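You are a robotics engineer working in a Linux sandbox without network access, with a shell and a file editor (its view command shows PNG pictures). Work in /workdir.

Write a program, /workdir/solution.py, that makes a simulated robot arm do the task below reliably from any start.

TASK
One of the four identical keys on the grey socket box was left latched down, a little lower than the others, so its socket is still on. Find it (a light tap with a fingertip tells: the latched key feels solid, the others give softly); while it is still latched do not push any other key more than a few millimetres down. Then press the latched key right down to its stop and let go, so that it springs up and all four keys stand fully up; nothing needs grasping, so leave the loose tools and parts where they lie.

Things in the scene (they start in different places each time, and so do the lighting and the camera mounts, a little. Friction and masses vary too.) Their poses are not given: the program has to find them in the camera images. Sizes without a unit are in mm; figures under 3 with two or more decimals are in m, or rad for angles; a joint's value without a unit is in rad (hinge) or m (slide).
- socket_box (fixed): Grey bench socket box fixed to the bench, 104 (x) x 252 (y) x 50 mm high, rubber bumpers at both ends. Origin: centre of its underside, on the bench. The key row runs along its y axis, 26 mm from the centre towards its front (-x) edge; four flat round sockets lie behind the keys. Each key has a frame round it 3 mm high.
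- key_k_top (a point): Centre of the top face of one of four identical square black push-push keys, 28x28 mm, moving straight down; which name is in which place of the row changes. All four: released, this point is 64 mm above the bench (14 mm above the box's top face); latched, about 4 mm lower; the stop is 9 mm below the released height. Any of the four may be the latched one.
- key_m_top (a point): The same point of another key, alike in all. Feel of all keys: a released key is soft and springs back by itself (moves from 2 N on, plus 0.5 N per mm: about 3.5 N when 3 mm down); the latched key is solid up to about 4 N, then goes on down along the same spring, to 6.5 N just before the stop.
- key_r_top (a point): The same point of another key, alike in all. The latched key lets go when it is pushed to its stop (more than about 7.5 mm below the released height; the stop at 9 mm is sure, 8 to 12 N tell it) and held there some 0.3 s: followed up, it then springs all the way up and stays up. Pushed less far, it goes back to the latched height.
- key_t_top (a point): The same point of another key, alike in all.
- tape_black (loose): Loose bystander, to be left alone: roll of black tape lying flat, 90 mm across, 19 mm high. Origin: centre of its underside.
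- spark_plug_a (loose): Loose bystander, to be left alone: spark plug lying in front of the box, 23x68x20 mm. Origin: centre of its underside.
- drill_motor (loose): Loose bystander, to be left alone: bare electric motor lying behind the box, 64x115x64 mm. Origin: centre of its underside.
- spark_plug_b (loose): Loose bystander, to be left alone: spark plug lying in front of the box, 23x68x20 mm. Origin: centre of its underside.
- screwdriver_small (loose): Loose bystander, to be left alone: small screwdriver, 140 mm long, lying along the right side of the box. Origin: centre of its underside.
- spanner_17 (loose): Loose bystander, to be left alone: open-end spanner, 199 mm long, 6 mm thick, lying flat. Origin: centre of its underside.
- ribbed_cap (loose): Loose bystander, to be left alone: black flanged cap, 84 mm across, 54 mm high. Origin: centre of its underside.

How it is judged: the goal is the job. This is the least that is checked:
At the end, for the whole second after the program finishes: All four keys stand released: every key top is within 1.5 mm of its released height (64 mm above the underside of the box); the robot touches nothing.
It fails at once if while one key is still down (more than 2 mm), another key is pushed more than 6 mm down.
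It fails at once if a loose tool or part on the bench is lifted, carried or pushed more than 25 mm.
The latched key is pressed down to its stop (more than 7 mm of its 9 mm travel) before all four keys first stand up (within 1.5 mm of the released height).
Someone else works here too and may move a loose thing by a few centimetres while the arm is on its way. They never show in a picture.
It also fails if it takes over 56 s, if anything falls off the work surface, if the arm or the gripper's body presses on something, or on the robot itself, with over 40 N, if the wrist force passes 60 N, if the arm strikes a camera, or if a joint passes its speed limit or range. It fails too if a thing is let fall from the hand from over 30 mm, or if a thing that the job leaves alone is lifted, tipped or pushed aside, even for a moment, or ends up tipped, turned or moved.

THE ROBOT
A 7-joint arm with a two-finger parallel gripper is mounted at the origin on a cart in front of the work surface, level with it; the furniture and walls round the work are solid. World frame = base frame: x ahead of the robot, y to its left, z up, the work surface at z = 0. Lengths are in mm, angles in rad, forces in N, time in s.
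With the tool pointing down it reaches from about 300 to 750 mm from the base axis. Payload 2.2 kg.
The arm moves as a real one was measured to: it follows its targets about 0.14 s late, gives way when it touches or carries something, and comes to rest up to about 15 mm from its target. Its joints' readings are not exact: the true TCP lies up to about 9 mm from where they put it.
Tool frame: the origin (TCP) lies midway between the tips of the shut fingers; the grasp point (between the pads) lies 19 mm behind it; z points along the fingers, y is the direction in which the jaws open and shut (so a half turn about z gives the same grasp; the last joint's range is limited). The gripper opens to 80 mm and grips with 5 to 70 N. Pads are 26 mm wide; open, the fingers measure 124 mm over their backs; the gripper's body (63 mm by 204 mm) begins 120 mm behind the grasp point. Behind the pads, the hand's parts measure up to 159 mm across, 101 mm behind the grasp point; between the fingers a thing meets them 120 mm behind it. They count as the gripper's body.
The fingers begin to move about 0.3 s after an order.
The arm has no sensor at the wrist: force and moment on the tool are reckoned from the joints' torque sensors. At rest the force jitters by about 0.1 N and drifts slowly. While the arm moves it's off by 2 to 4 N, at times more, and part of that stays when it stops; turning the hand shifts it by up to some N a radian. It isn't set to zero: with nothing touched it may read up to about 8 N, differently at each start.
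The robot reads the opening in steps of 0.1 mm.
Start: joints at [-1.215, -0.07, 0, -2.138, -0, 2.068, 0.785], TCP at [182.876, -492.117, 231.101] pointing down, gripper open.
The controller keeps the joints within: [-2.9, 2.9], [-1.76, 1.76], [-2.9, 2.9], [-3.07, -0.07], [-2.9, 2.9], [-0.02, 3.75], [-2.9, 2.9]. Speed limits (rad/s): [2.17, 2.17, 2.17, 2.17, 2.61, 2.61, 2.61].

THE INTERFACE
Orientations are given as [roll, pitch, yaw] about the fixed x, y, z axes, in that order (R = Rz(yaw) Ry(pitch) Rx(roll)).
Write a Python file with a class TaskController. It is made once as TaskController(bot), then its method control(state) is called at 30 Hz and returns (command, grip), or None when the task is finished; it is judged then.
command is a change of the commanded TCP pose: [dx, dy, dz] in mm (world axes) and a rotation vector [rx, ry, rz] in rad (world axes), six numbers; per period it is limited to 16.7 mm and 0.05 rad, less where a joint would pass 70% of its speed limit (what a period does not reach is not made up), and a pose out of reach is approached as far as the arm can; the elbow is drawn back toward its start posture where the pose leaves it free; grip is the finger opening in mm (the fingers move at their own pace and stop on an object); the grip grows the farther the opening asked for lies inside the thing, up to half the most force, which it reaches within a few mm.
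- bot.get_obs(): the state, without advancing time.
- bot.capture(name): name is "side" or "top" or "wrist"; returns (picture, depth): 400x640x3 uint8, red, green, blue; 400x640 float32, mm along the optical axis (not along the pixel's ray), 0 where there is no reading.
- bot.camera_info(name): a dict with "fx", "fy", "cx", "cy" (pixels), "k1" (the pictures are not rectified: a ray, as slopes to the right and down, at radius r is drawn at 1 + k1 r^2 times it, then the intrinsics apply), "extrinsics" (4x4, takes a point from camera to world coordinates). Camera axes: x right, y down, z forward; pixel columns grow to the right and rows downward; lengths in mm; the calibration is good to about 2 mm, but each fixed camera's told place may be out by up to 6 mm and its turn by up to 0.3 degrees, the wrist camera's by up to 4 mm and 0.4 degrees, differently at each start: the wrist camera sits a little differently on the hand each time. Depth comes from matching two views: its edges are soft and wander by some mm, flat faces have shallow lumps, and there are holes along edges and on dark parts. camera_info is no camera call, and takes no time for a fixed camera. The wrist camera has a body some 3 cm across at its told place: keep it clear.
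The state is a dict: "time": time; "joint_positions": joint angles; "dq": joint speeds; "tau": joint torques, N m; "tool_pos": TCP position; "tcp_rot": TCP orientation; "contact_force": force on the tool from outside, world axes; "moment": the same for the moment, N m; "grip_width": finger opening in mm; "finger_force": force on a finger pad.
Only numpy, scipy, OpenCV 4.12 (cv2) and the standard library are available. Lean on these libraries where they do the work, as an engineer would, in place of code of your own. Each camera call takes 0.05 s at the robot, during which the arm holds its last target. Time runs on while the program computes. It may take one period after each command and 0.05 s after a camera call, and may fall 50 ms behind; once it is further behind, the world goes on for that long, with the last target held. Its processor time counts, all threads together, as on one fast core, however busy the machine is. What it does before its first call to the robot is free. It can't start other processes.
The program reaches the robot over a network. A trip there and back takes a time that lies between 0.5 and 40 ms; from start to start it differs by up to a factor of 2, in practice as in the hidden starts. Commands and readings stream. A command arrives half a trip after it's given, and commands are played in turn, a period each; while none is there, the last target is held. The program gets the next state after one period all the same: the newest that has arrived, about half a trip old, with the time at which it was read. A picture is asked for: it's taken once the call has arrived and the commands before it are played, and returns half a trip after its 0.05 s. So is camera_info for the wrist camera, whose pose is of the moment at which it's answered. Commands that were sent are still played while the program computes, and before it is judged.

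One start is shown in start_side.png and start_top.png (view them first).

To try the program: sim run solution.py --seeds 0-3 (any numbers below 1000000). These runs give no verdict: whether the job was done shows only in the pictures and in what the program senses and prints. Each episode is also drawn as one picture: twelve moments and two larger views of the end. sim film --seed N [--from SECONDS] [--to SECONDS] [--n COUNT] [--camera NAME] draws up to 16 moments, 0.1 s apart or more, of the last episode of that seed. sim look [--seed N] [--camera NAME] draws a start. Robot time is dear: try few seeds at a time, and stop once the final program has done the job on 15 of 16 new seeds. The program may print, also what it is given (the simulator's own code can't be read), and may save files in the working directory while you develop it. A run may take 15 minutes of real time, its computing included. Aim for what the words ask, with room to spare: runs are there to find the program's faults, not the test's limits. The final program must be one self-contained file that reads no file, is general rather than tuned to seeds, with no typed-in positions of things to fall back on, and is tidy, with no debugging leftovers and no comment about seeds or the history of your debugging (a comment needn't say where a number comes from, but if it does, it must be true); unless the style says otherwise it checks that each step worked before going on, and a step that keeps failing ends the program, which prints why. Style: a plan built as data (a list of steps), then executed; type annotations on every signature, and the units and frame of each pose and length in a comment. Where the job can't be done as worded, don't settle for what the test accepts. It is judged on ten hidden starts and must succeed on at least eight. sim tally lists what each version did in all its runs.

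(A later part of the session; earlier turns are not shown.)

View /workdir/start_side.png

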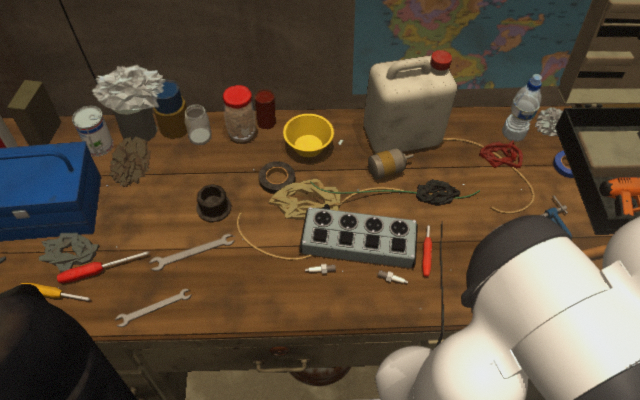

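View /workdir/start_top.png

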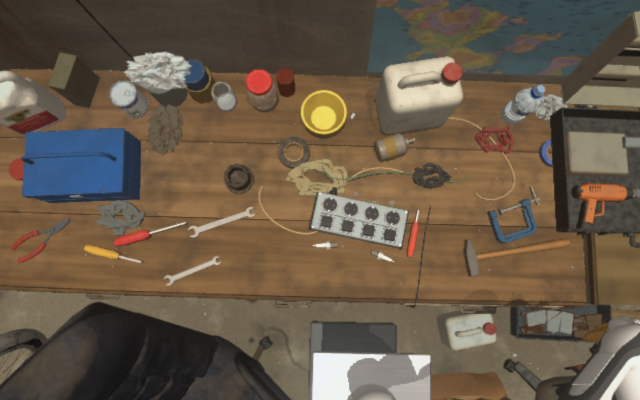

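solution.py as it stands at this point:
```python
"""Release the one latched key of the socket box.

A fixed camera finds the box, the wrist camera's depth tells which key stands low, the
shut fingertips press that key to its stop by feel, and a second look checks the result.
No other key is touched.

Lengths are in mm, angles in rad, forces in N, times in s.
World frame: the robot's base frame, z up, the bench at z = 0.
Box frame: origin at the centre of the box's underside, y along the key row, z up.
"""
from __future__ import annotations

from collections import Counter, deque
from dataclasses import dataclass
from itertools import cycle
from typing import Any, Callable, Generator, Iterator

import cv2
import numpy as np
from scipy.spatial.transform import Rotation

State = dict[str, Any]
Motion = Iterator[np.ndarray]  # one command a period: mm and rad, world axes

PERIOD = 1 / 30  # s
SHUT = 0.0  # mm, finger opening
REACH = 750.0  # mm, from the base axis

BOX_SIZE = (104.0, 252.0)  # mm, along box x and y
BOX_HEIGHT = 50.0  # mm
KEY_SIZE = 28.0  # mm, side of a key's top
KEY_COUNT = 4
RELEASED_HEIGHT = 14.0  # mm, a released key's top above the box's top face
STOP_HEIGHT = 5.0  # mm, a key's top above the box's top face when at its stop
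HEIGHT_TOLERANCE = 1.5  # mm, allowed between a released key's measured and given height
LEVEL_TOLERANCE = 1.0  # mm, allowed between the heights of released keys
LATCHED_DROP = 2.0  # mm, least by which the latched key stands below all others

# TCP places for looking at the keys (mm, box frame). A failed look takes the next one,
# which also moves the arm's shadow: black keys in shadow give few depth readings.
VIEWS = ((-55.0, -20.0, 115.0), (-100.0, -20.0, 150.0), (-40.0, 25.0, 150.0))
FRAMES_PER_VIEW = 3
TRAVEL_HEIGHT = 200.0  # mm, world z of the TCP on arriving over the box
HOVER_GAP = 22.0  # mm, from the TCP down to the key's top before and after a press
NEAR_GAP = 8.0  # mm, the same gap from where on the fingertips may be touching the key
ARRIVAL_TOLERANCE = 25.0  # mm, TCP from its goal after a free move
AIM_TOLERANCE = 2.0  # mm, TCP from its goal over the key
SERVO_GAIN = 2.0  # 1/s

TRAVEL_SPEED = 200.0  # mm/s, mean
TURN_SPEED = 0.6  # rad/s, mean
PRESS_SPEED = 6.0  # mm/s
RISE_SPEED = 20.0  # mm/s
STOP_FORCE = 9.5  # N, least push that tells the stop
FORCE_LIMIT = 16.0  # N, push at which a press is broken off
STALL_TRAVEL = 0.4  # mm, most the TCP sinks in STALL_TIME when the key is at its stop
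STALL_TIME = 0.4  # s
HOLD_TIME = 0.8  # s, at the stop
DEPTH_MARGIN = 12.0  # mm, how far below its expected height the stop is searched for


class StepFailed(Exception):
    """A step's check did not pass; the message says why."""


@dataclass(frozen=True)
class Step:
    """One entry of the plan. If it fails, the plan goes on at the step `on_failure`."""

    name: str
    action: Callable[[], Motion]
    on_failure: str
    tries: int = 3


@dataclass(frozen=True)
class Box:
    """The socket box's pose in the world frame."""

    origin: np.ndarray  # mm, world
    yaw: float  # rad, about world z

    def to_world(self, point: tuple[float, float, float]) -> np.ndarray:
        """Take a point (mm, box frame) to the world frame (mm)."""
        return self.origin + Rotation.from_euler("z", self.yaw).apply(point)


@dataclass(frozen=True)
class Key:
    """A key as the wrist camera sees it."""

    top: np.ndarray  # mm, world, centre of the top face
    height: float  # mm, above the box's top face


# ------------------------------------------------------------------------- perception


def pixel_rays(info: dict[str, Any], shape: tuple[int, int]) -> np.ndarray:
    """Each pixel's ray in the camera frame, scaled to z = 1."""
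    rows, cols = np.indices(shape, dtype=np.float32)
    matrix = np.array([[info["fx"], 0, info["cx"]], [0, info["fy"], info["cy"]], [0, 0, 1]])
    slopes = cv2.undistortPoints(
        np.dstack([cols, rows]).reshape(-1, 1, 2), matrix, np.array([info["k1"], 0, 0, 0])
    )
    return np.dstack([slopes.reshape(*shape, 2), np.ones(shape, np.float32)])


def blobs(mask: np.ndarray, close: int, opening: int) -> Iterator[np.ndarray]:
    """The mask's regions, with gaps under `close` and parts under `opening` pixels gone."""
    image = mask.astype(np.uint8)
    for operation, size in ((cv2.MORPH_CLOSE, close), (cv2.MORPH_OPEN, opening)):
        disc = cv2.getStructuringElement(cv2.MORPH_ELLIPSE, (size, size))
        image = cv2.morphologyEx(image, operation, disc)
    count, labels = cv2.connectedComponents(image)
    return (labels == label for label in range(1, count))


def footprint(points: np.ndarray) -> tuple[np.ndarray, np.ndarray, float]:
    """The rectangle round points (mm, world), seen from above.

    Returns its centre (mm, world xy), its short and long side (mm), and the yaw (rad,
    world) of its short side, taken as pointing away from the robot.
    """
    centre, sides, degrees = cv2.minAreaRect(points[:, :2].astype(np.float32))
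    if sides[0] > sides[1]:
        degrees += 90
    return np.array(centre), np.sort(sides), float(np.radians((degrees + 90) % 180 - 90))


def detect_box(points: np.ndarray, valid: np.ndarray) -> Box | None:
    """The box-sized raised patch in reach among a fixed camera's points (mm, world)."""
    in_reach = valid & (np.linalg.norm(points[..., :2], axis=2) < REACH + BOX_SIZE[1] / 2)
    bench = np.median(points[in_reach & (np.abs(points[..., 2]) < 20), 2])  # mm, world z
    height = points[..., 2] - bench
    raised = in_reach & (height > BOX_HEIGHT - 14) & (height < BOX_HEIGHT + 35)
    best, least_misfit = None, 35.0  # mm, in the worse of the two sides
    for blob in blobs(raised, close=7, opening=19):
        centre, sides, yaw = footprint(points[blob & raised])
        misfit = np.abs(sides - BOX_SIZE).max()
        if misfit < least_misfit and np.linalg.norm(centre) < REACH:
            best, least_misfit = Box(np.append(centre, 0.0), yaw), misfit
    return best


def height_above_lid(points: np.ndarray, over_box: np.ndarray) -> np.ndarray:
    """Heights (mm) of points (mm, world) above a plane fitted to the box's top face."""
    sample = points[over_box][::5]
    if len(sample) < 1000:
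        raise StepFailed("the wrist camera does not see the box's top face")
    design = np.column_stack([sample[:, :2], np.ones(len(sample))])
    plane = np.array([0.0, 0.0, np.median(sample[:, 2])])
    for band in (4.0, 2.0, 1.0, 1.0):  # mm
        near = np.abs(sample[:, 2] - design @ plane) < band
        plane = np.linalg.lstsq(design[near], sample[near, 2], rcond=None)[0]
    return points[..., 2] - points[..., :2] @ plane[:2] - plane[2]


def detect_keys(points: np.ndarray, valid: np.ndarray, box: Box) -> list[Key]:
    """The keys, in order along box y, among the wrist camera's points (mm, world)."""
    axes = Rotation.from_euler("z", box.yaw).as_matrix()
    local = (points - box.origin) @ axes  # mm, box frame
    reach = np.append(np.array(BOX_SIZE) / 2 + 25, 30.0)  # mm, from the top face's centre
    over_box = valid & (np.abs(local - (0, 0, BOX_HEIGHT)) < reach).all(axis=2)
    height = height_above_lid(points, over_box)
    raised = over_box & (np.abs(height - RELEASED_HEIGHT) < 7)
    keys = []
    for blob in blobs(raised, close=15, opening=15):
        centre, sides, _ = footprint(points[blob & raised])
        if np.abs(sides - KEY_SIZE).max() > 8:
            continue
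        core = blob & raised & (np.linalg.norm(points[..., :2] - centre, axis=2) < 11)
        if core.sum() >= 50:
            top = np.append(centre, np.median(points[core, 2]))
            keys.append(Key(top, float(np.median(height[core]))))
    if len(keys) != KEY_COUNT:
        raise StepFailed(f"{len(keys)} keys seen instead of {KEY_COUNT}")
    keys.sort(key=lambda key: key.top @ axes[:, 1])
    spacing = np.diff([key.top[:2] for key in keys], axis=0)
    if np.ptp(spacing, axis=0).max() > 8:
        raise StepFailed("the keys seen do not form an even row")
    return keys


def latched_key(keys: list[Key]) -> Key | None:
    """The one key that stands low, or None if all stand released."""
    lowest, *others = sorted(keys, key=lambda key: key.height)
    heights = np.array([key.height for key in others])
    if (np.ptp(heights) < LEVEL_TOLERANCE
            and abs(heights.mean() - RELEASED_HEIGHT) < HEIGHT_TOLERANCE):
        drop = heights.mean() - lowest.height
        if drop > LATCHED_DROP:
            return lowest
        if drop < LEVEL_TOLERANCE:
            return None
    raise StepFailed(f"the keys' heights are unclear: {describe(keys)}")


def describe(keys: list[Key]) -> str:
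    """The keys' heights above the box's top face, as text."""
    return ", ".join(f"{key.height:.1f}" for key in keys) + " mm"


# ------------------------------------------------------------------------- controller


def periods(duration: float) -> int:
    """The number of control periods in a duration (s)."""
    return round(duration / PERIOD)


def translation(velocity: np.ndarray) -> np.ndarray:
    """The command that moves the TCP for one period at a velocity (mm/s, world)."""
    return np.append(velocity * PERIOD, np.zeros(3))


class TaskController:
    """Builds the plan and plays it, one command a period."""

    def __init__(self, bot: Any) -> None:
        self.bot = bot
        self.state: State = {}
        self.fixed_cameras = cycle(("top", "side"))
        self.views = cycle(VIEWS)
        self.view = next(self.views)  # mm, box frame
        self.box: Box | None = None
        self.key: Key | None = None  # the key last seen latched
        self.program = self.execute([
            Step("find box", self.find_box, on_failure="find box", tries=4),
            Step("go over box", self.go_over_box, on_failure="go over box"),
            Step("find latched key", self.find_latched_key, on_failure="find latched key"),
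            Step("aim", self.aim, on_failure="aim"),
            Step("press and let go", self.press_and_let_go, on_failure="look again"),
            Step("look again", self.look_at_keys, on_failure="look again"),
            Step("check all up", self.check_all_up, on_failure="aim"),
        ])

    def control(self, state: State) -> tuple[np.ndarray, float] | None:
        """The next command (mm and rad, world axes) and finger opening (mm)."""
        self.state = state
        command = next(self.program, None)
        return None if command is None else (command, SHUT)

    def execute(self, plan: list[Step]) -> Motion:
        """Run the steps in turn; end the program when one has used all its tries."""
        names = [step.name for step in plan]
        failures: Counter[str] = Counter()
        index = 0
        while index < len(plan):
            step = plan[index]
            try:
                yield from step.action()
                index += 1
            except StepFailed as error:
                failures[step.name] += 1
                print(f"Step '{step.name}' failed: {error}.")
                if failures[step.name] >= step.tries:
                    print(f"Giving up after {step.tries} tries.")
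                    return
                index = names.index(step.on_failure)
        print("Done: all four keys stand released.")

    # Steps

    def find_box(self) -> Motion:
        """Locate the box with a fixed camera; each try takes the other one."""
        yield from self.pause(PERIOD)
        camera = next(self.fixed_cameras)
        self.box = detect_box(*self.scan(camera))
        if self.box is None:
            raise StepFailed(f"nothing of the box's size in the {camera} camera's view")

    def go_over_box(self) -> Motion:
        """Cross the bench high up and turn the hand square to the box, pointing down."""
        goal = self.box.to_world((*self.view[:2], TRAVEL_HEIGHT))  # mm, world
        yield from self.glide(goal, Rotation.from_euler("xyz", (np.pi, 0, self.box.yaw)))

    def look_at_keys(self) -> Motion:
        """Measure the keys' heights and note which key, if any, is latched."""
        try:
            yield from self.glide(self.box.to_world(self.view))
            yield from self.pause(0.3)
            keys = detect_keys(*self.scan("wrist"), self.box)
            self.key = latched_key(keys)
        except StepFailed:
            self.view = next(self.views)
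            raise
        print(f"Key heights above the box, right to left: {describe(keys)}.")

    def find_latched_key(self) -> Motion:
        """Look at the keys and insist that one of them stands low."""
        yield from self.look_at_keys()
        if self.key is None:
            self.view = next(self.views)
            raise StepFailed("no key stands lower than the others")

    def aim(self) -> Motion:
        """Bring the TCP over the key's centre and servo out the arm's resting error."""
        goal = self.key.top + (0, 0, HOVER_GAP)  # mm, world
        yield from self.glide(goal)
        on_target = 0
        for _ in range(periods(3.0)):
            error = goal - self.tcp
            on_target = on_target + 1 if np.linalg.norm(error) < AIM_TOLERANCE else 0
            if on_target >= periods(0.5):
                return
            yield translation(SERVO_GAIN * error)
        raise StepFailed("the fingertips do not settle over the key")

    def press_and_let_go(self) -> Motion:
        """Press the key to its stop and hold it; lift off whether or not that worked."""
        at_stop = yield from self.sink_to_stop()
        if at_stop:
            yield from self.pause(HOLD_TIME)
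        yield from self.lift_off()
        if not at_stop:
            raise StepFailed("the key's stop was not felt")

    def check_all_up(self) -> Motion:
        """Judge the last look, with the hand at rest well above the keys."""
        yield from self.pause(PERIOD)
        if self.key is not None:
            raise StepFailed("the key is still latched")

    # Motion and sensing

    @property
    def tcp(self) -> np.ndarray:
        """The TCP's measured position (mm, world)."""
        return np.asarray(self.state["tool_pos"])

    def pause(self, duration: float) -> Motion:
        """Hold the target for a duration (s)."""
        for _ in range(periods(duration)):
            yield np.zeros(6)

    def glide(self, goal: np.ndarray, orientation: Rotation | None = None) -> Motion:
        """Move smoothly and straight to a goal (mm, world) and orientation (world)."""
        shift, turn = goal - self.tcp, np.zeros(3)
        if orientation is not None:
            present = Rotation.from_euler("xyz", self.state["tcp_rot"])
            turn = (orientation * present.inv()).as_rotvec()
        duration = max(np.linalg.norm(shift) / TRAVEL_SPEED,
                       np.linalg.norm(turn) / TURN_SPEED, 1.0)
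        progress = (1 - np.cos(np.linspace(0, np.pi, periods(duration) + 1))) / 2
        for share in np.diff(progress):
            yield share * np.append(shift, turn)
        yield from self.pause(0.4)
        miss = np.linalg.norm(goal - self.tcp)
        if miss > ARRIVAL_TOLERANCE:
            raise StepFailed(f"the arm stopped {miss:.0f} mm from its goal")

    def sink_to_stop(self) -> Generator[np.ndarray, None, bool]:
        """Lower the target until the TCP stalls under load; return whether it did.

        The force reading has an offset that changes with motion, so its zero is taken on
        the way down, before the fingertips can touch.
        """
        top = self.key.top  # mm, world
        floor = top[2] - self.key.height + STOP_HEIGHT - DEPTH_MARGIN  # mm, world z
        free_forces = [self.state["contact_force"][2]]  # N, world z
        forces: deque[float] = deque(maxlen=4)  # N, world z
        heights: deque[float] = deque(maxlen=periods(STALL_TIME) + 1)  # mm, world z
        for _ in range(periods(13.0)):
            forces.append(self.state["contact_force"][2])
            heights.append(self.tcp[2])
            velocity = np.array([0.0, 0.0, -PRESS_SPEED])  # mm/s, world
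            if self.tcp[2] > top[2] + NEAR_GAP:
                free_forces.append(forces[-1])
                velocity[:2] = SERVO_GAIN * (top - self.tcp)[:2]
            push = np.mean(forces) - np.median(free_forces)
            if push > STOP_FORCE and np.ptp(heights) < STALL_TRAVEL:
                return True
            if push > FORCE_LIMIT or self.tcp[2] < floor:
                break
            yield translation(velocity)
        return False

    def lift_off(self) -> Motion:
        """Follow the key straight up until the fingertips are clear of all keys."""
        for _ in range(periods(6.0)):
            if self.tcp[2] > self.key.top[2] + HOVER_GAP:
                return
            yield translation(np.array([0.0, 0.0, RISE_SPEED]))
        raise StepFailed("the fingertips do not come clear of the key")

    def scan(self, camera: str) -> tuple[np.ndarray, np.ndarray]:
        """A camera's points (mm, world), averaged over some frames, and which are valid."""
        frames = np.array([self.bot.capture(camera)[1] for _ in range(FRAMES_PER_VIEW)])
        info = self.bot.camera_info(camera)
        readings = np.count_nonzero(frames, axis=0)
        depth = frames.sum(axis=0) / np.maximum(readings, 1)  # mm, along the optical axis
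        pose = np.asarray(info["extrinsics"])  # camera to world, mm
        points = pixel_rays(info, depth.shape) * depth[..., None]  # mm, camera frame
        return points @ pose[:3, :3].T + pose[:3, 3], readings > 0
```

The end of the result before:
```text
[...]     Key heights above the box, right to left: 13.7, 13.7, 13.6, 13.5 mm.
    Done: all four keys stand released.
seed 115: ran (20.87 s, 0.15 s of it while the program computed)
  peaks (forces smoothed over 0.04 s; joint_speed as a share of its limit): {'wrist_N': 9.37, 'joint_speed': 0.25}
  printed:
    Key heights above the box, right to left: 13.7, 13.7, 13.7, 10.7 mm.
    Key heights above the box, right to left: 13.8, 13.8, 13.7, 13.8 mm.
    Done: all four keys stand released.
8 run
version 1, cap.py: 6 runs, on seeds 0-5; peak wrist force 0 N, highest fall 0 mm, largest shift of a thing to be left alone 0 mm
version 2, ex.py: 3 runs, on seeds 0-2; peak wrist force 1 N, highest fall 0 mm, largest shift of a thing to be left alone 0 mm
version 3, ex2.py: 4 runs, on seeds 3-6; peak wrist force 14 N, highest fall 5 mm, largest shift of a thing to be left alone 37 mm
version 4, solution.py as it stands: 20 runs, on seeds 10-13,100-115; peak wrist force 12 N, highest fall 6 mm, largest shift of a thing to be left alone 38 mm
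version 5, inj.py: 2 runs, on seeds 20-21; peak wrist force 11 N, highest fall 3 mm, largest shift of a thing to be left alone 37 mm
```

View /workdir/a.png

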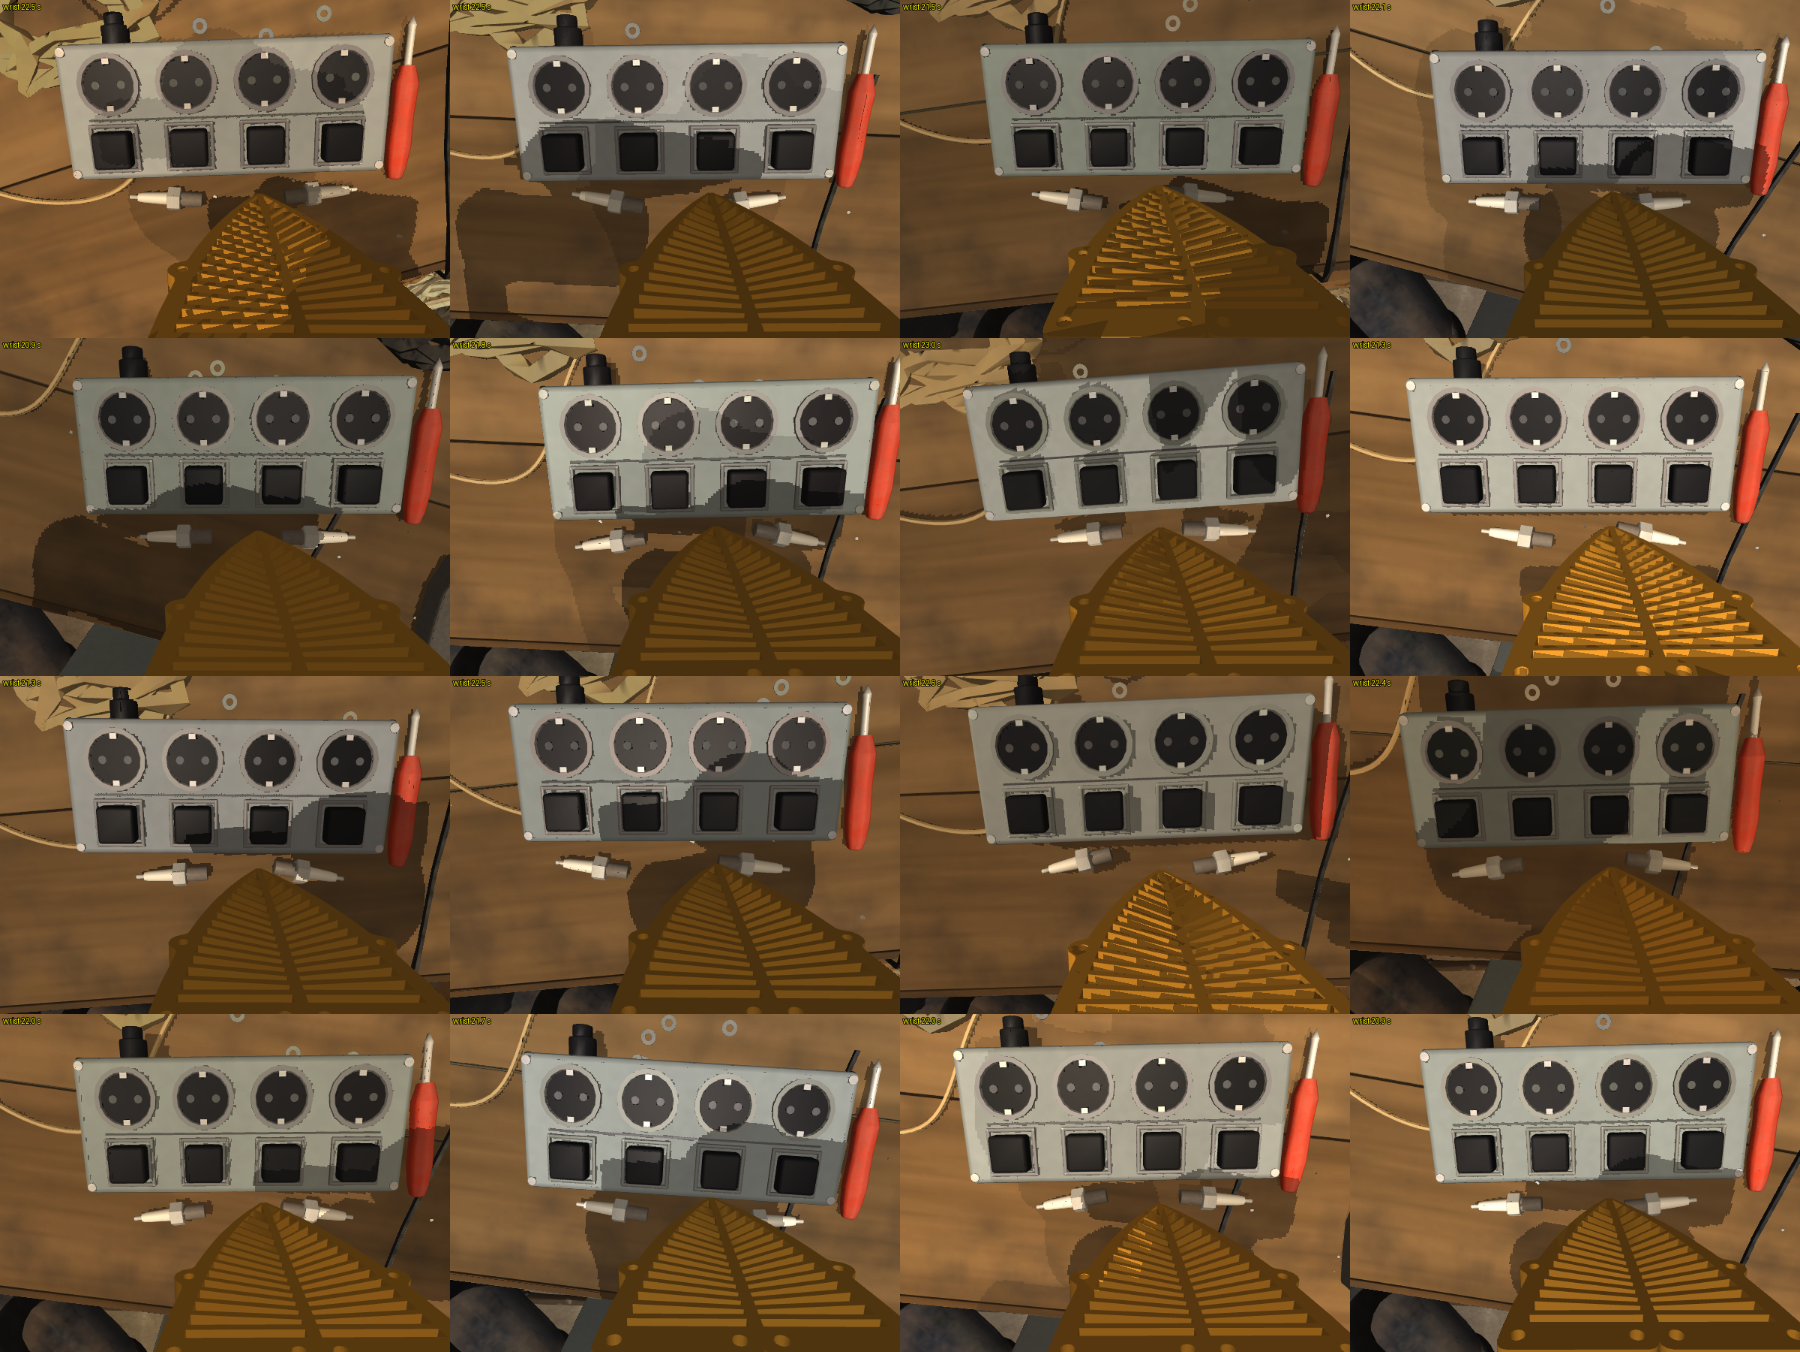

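```bash
cd /workdir; for s in 3 4 5 6 20 21 10 11 12 13 $(seq 100 115); do sim film --seed $s --camera top --from 0 --to 20 --n 2; done 2>&1 | tail -4; python3 -c "
import cv2,glob,os
f=max(glob.glob('pics/*'),key=os.path.getmtime);print(f,cv2.imread(f).shape)"
```

```text
picture: /workdir/pics/part_22_112.png
picture: /workdir/pics/part_23_113.png
picture: /workdir/pics/part_24_114.png
picture: /workdir/pics/part_25_115.png
pics/part_25_115.png (450, 1200, 3)
```

```bash
cd /workdir; python3 - <<'E'
import cv2,glob,os,numpy as np
T=[]
for f in sorted(glob.glob('pics/part_*'),key=os.path.getmtime):
    im=cv2.imread(f); a,b=[cv2.cvtColor(x,6) for x in (im[:,:600],im[:,600:])]
    t=np.dstack([a,a,b])[90:370,100:500].copy(); cv2.putText(t,f.split('_')[-1],(5,270),0,.7,(0,255,255),2); T.append(t)
T+=[T[0]*0]*(-len(T)%5)
cv2.imwrite('a.png',np.vstack([np.hstack(T[i:i+5]) for i in range(0,len(T),5)]))
E
```

View /workdir/a.png

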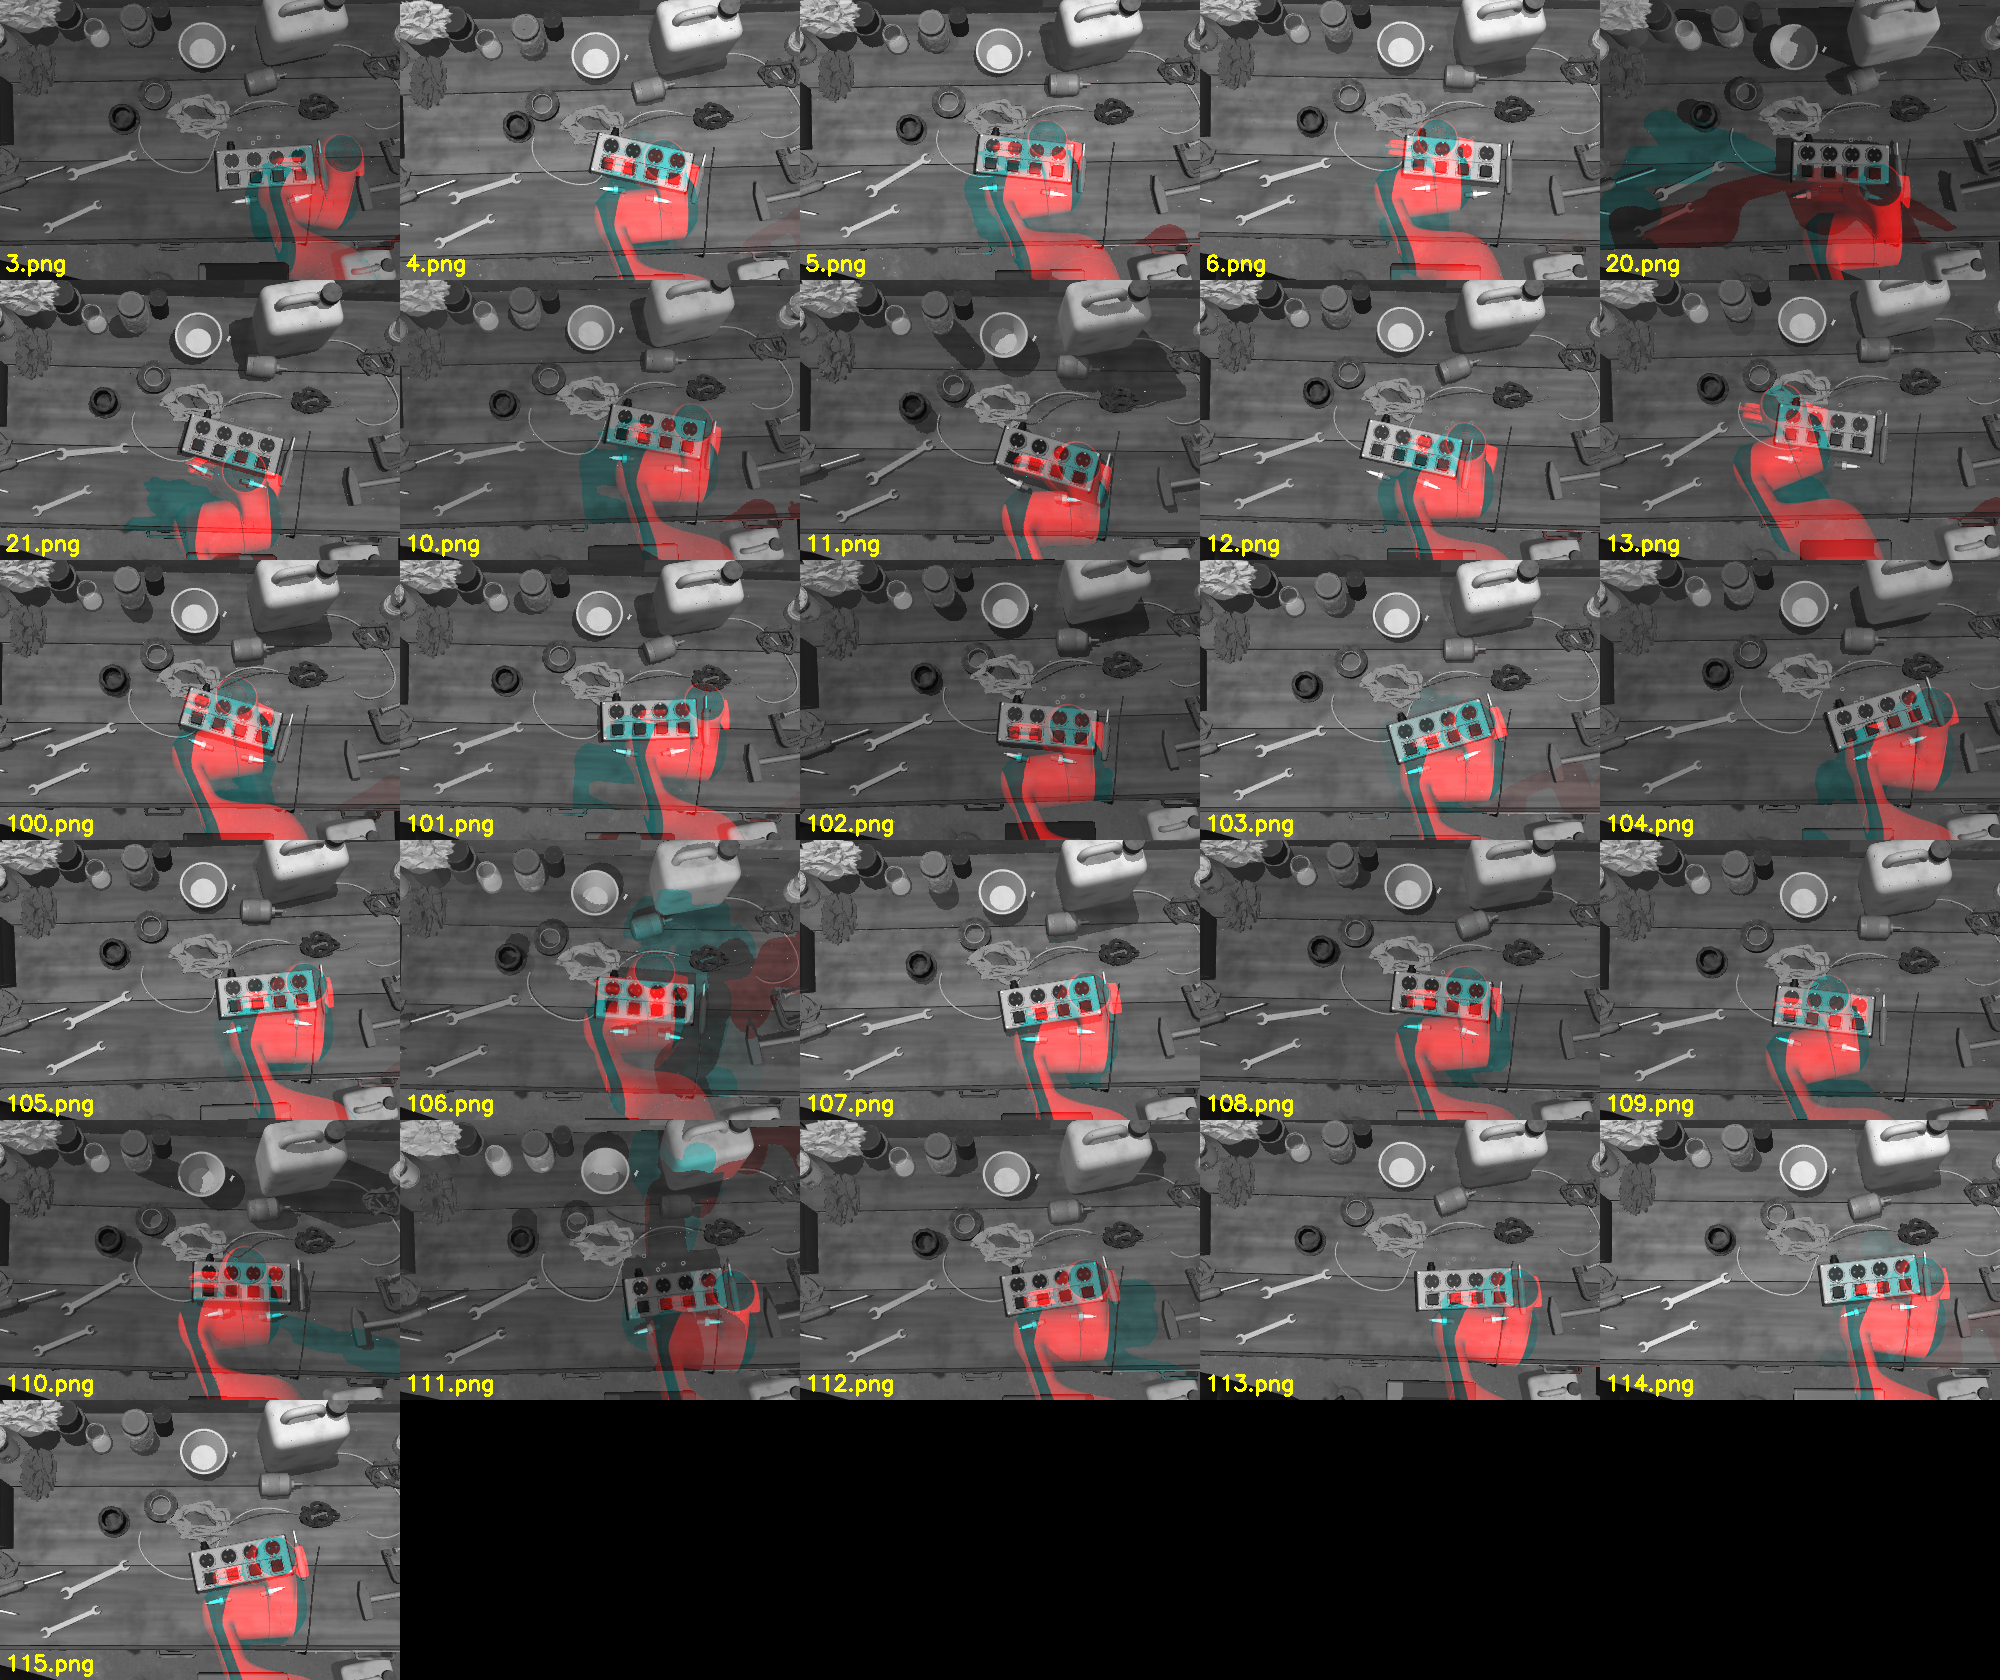

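```bash
cd /workdir; for s in 20 21; do sim film --seed $s --camera top --from 0 --to 39 --n 2;  sim film --seed $s --camera side --from 0 --to 39 --n 2; sim film --seed $s --camera wrist --from 4 --to 39 --n 16; done; python3 - <<'E'
import cv2,glob,os,numpy as np
F=sorted(glob.glob('pics/part_*'),key=os.path.getmtime)[-6:]
T=[]
for f in F[:2]+F[3:5]:
    im=cv2.imread(f); a,b=im[:,:600],im[:,600:]
    T.append(np.hstack([a,b,cv2.convertScaleAbs(cv2.absdiff(a,b),alpha=5)]))
cv2.imwrite('a.png',np.vstack(T)); cv2.imwrite('b.png',np.vstack([cv2.imread(F[2]),cv2.imread(F[5])]))
E
```

View /workdir/a.png

View /workdir/b.png

```text
picture: /workdir/pics/part_26_20.png
picture: /workdir/pics/part_27_20.png
picture: /workdir/pics/part_28_20.png
picture: /workdir/pics/part_29_21.png
picture: /workdir/pics/part_30_21.png
picture: /workdir/pics/part_31_21.png
```

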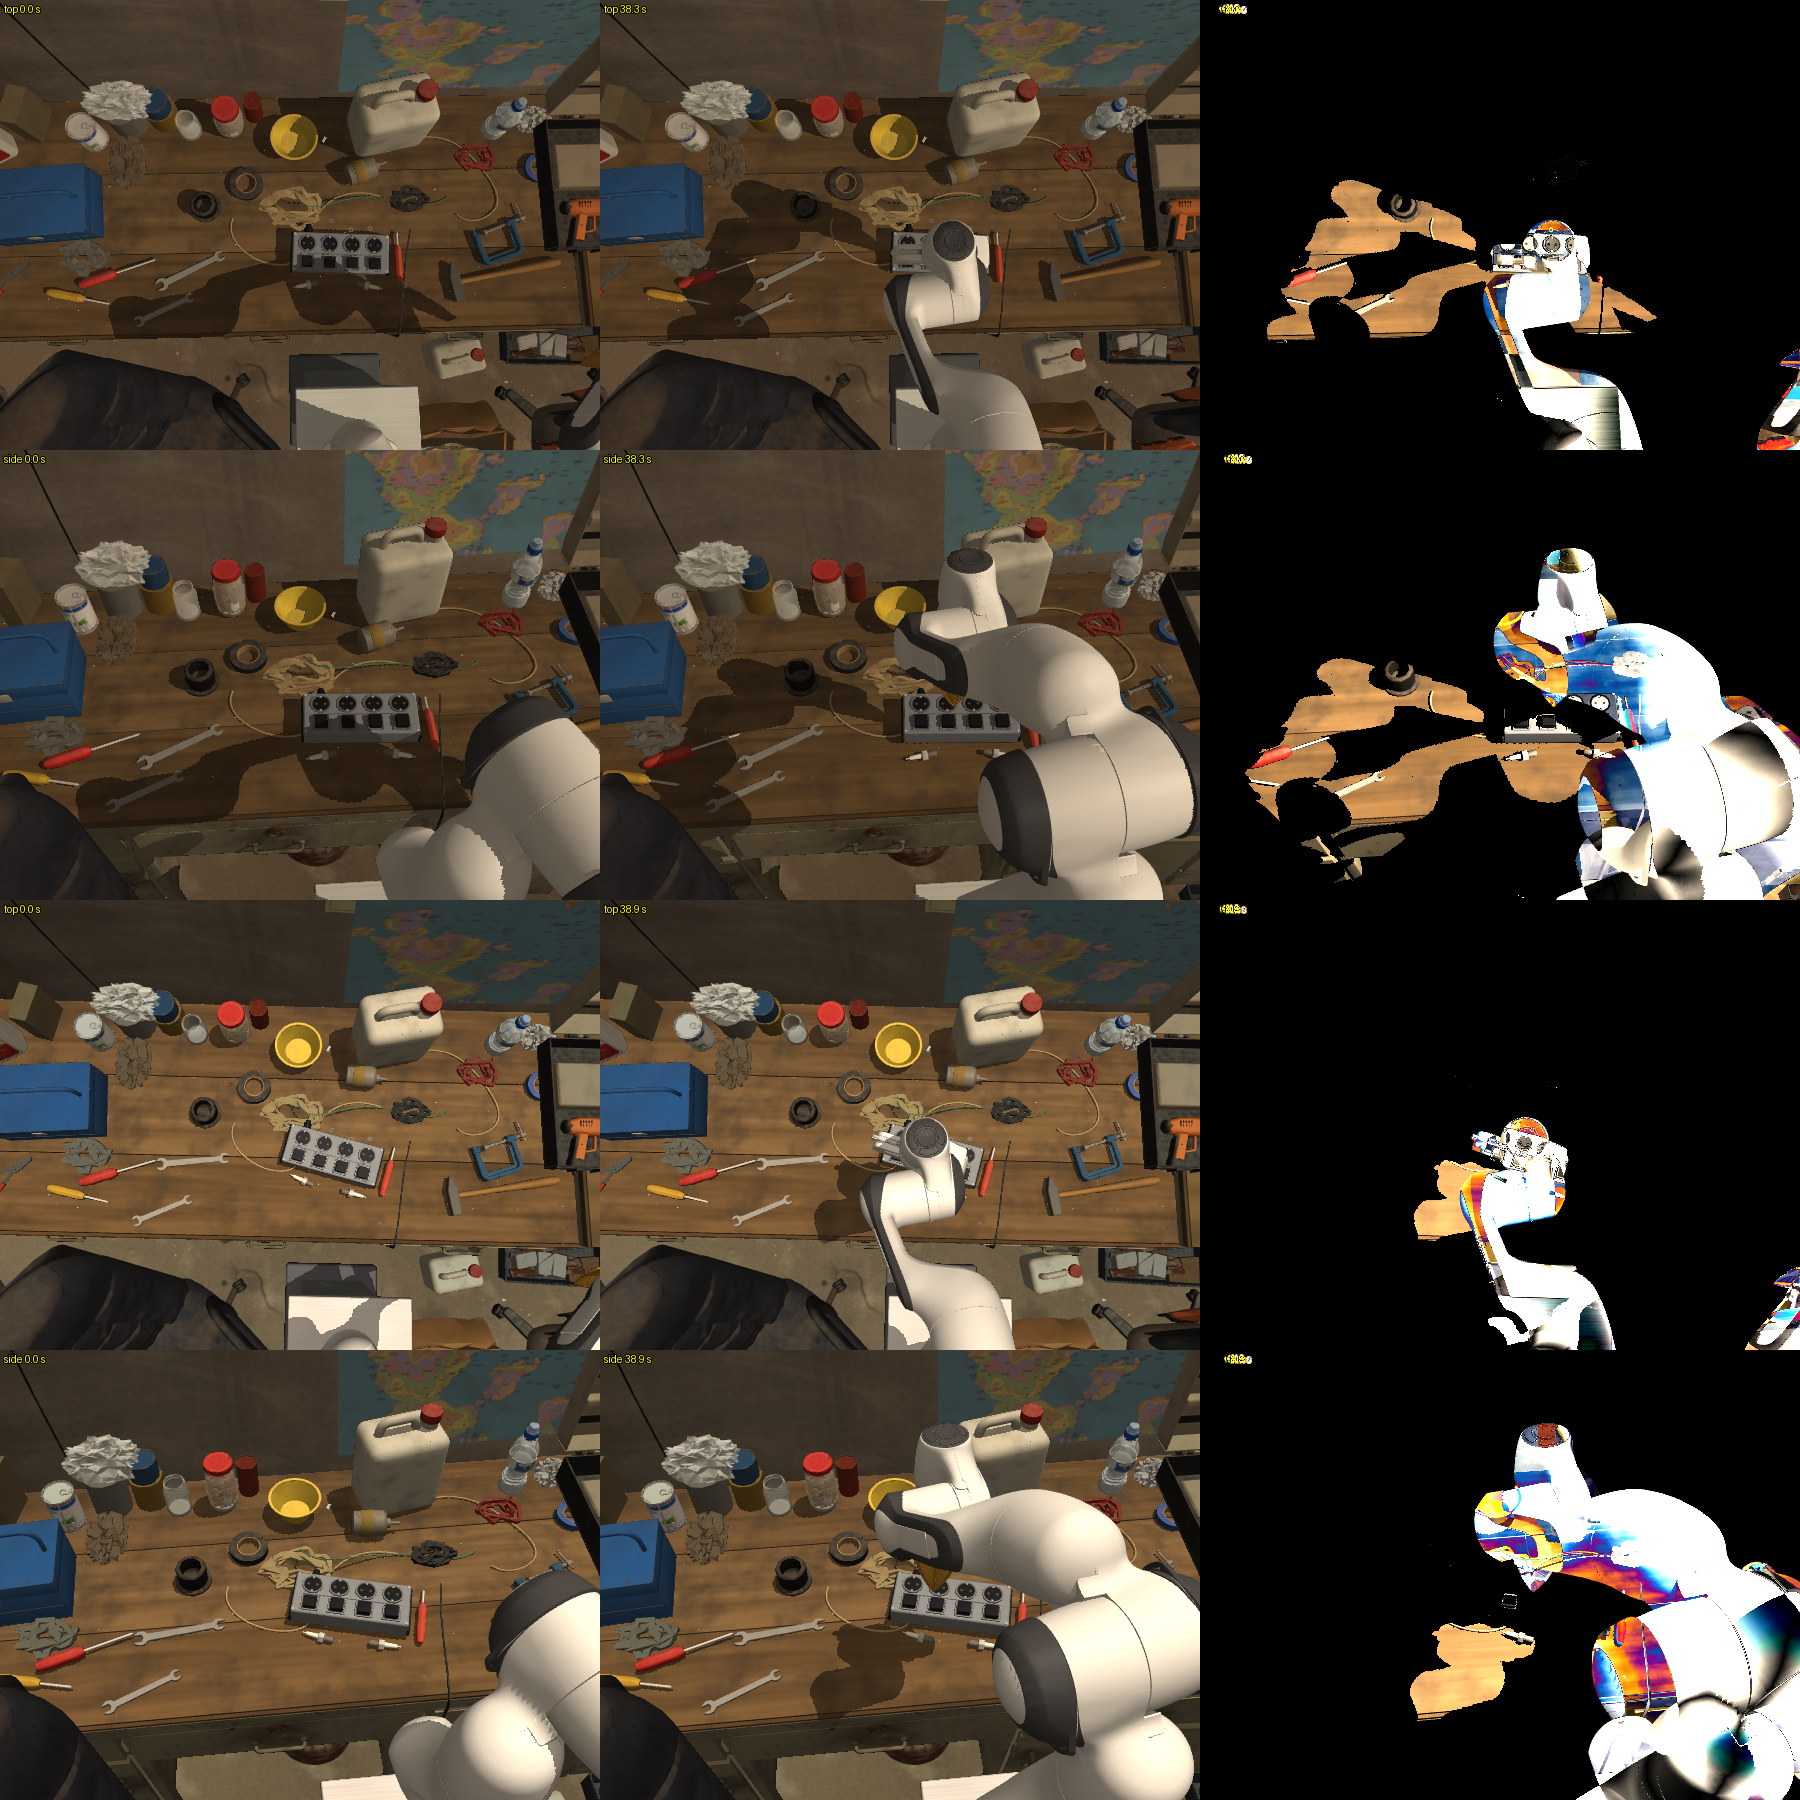

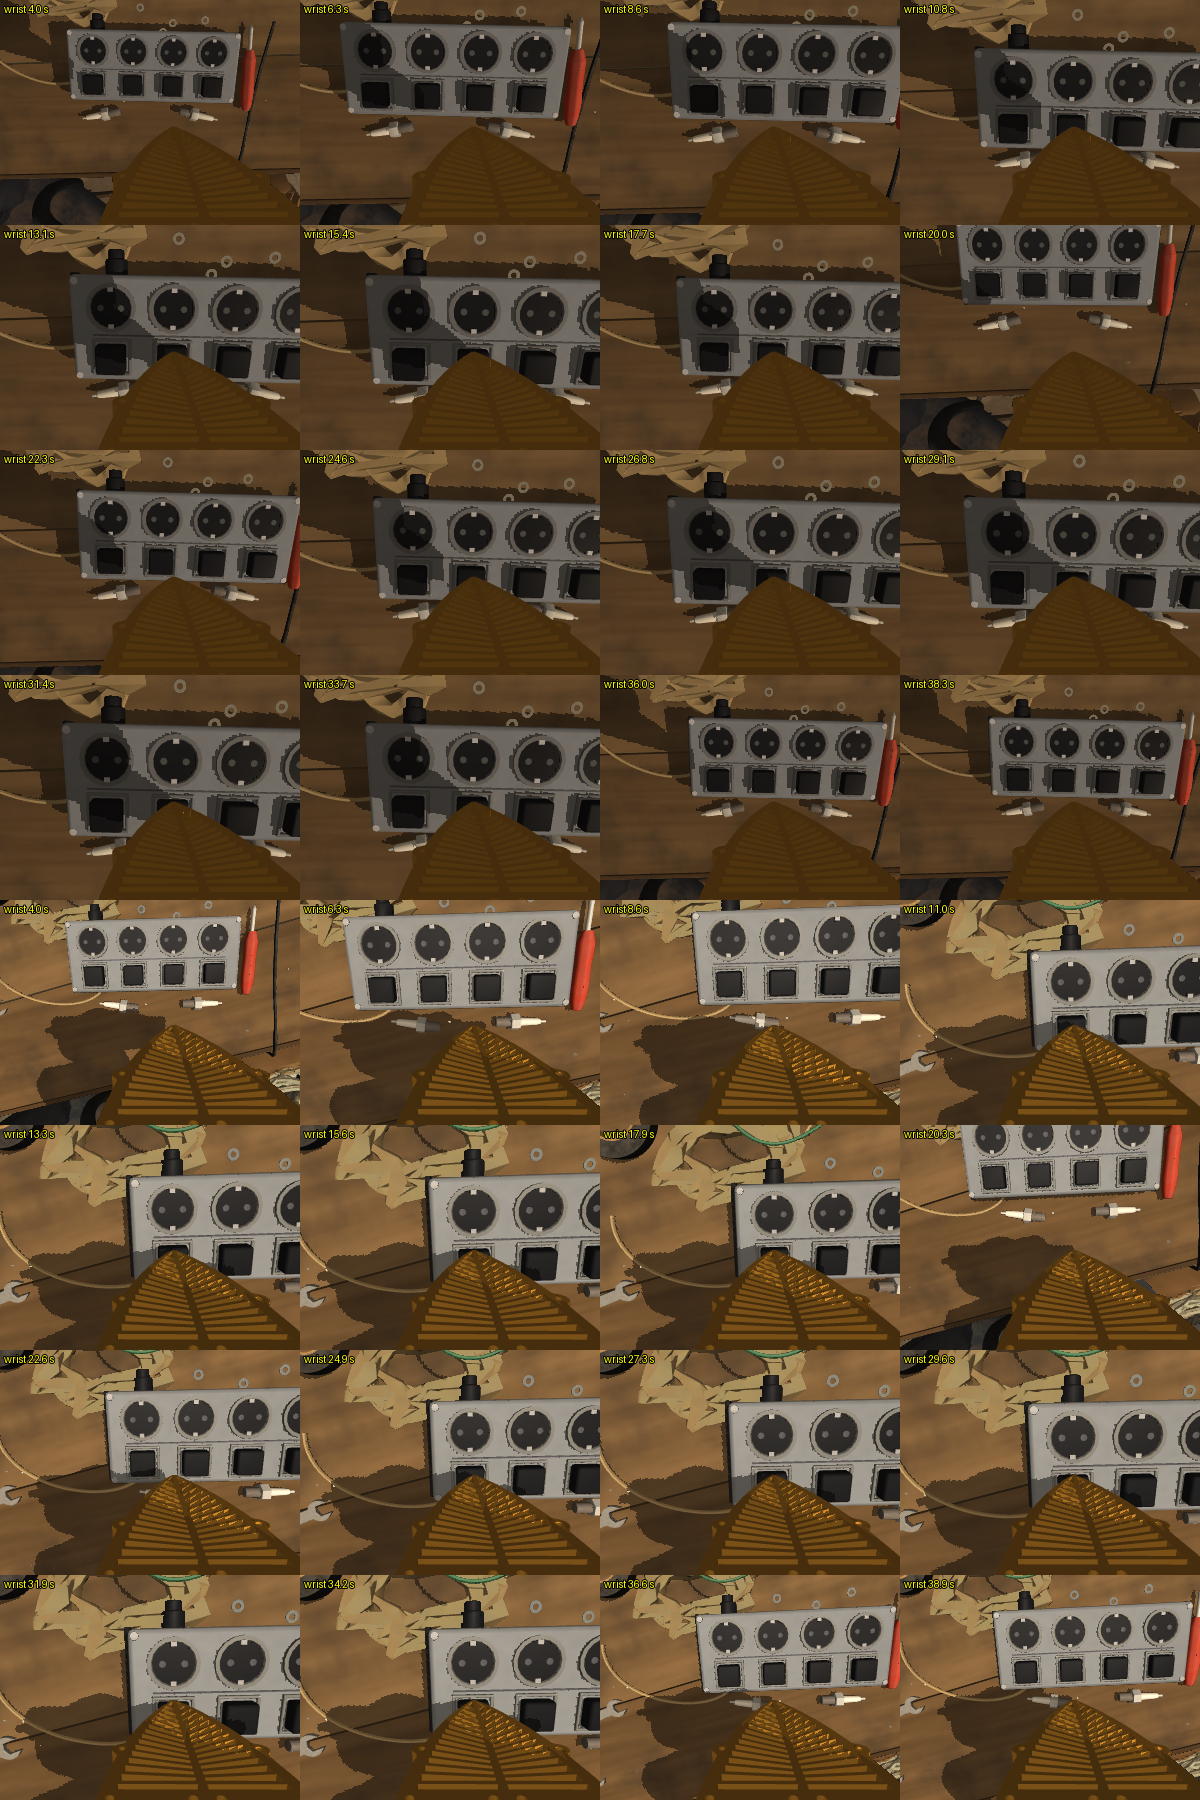

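```bash
cd /workdir; sed -e 's/^FORCE_LIMIT = 16.0/FORCE_LIMIT = 3.0/' -e 's/Step("check all up", self.check_all_up, on_failure="aim")/Step("wait", lambda: self.pause(4), on_failure="wait")/' -e 's/Done: all four keys stand released./end/' solution.py > shallow.py; (cat solution.py; echo "# full") > full.py; sim run shallow.py --seeds 21; sim run full.py --seeds 21; sim tally | tail -2
```

```text
seed 21: ran (21.88 s, 0.15 s of it while the program computed)
  peaks (forces smoothed over 0.04 s; joint_speed as a share of its limit): {'wrist_N': 2.67, 'joint_speed': 0.24}
  printed:
    Key heights above the box, right to left: 13.7, 13.8, 13.8, 10.7 mm.
    Step 'press and let go' failed: the key's stop was not felt.
    Key heights above the box, right to left: 13.7, 13.8, 13.9, 10.6 mm.
    end
seed 21 drawn, picture: /workdir/pics/film_36_21.png
1 run
seed 21: ran (22.39 s, 0.16 s of it while the program computed)
  peaks (forces smoothed over 0.04 s; joint_speed as a share of its limit): {'wrist_N': 10.29, 'joint_speed': 0.24}
  printed:
    Key heights above the box, right to left: 13.7, 13.8, 13.8, 10.7 mm.
    Key heights above the box, right to left: 13.6, 13.8, 13.8, 13.7 mm.
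    Done: all four keys stand released.
seed 21 drawn, picture: /workdir/pics/film_37_21.png
1 run
version 6, shallow.py: 1 runs, on seeds 21; peak wrist force 3 N, highest fall 0 mm, largest shift of a thing to be left alone 0 mm
version 7, full.py: 1 runs, on seeds 21; peak wrist force 10 N, highest fall 3 mm, largest shift of a thing to be left alone 37 mm
```

```bash
cd /workdir; sim film --seed 21 --camera side --from 14.5 --to 20 --n 16; sim film --seed 21 --camera top --from 14.5 --to 20 --n 16; python3 - <<'E'
import cv2,glob,os,numpy as np
T=[]
for f in sorted(glob.glob('pics/part_*'),key=os.path.getmtime)[-2:]:
    im=cv2.imread(f); t=np.array([im[r*225:r*225+225,c*300:c*300+300] for r in range(4) for c in range(4)])
    T.append(cv2.resize(np.hstack([t[0],cv2.convertScaleAbs(np.ptp(t,axis=0),alpha=5)]),None,fx=2.5,fy=2.5))
cv2.imwrite('a.png',np.vstack(T))
E
rm -rf inj.py shallow.py full.py ex.py ex2.py cap.py t.py t2.py v*.py w?.png b.png d __pycache__; ls
```

View /workdir/a.png

```text
picture: /workdir/pics/part_32_21.png
picture: /workdir/pics/part_33_21.png
a.png
pics
solution.py
start_side.png
start_top.png
```

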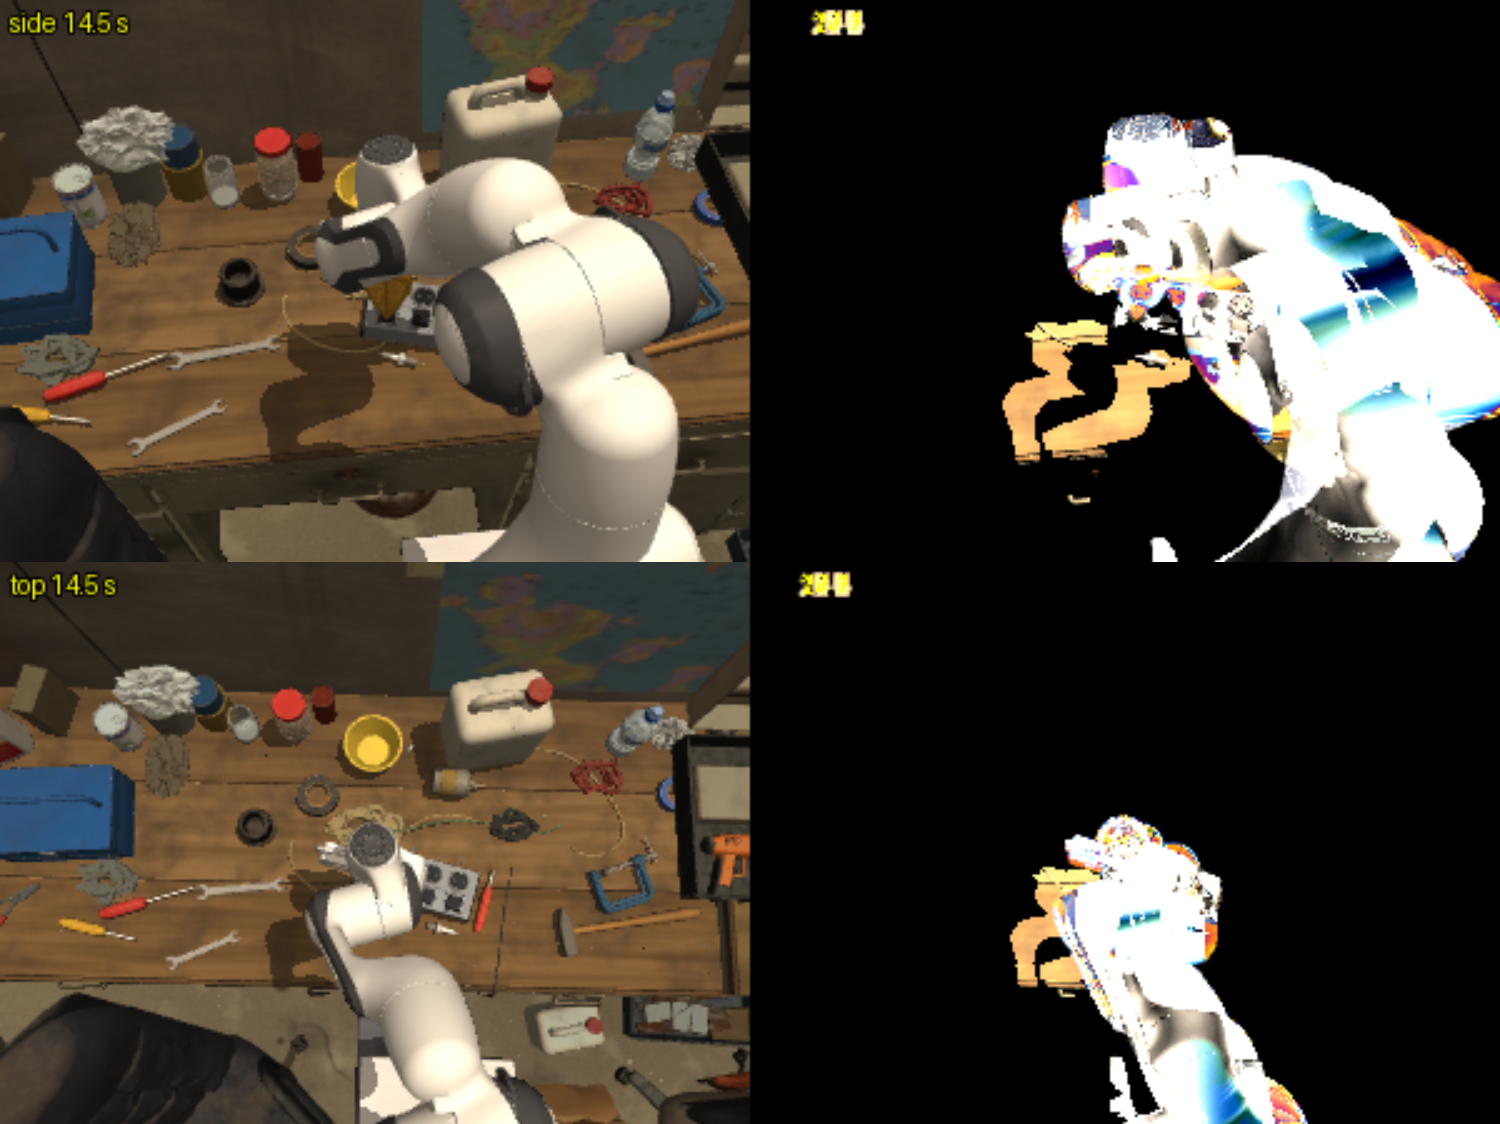

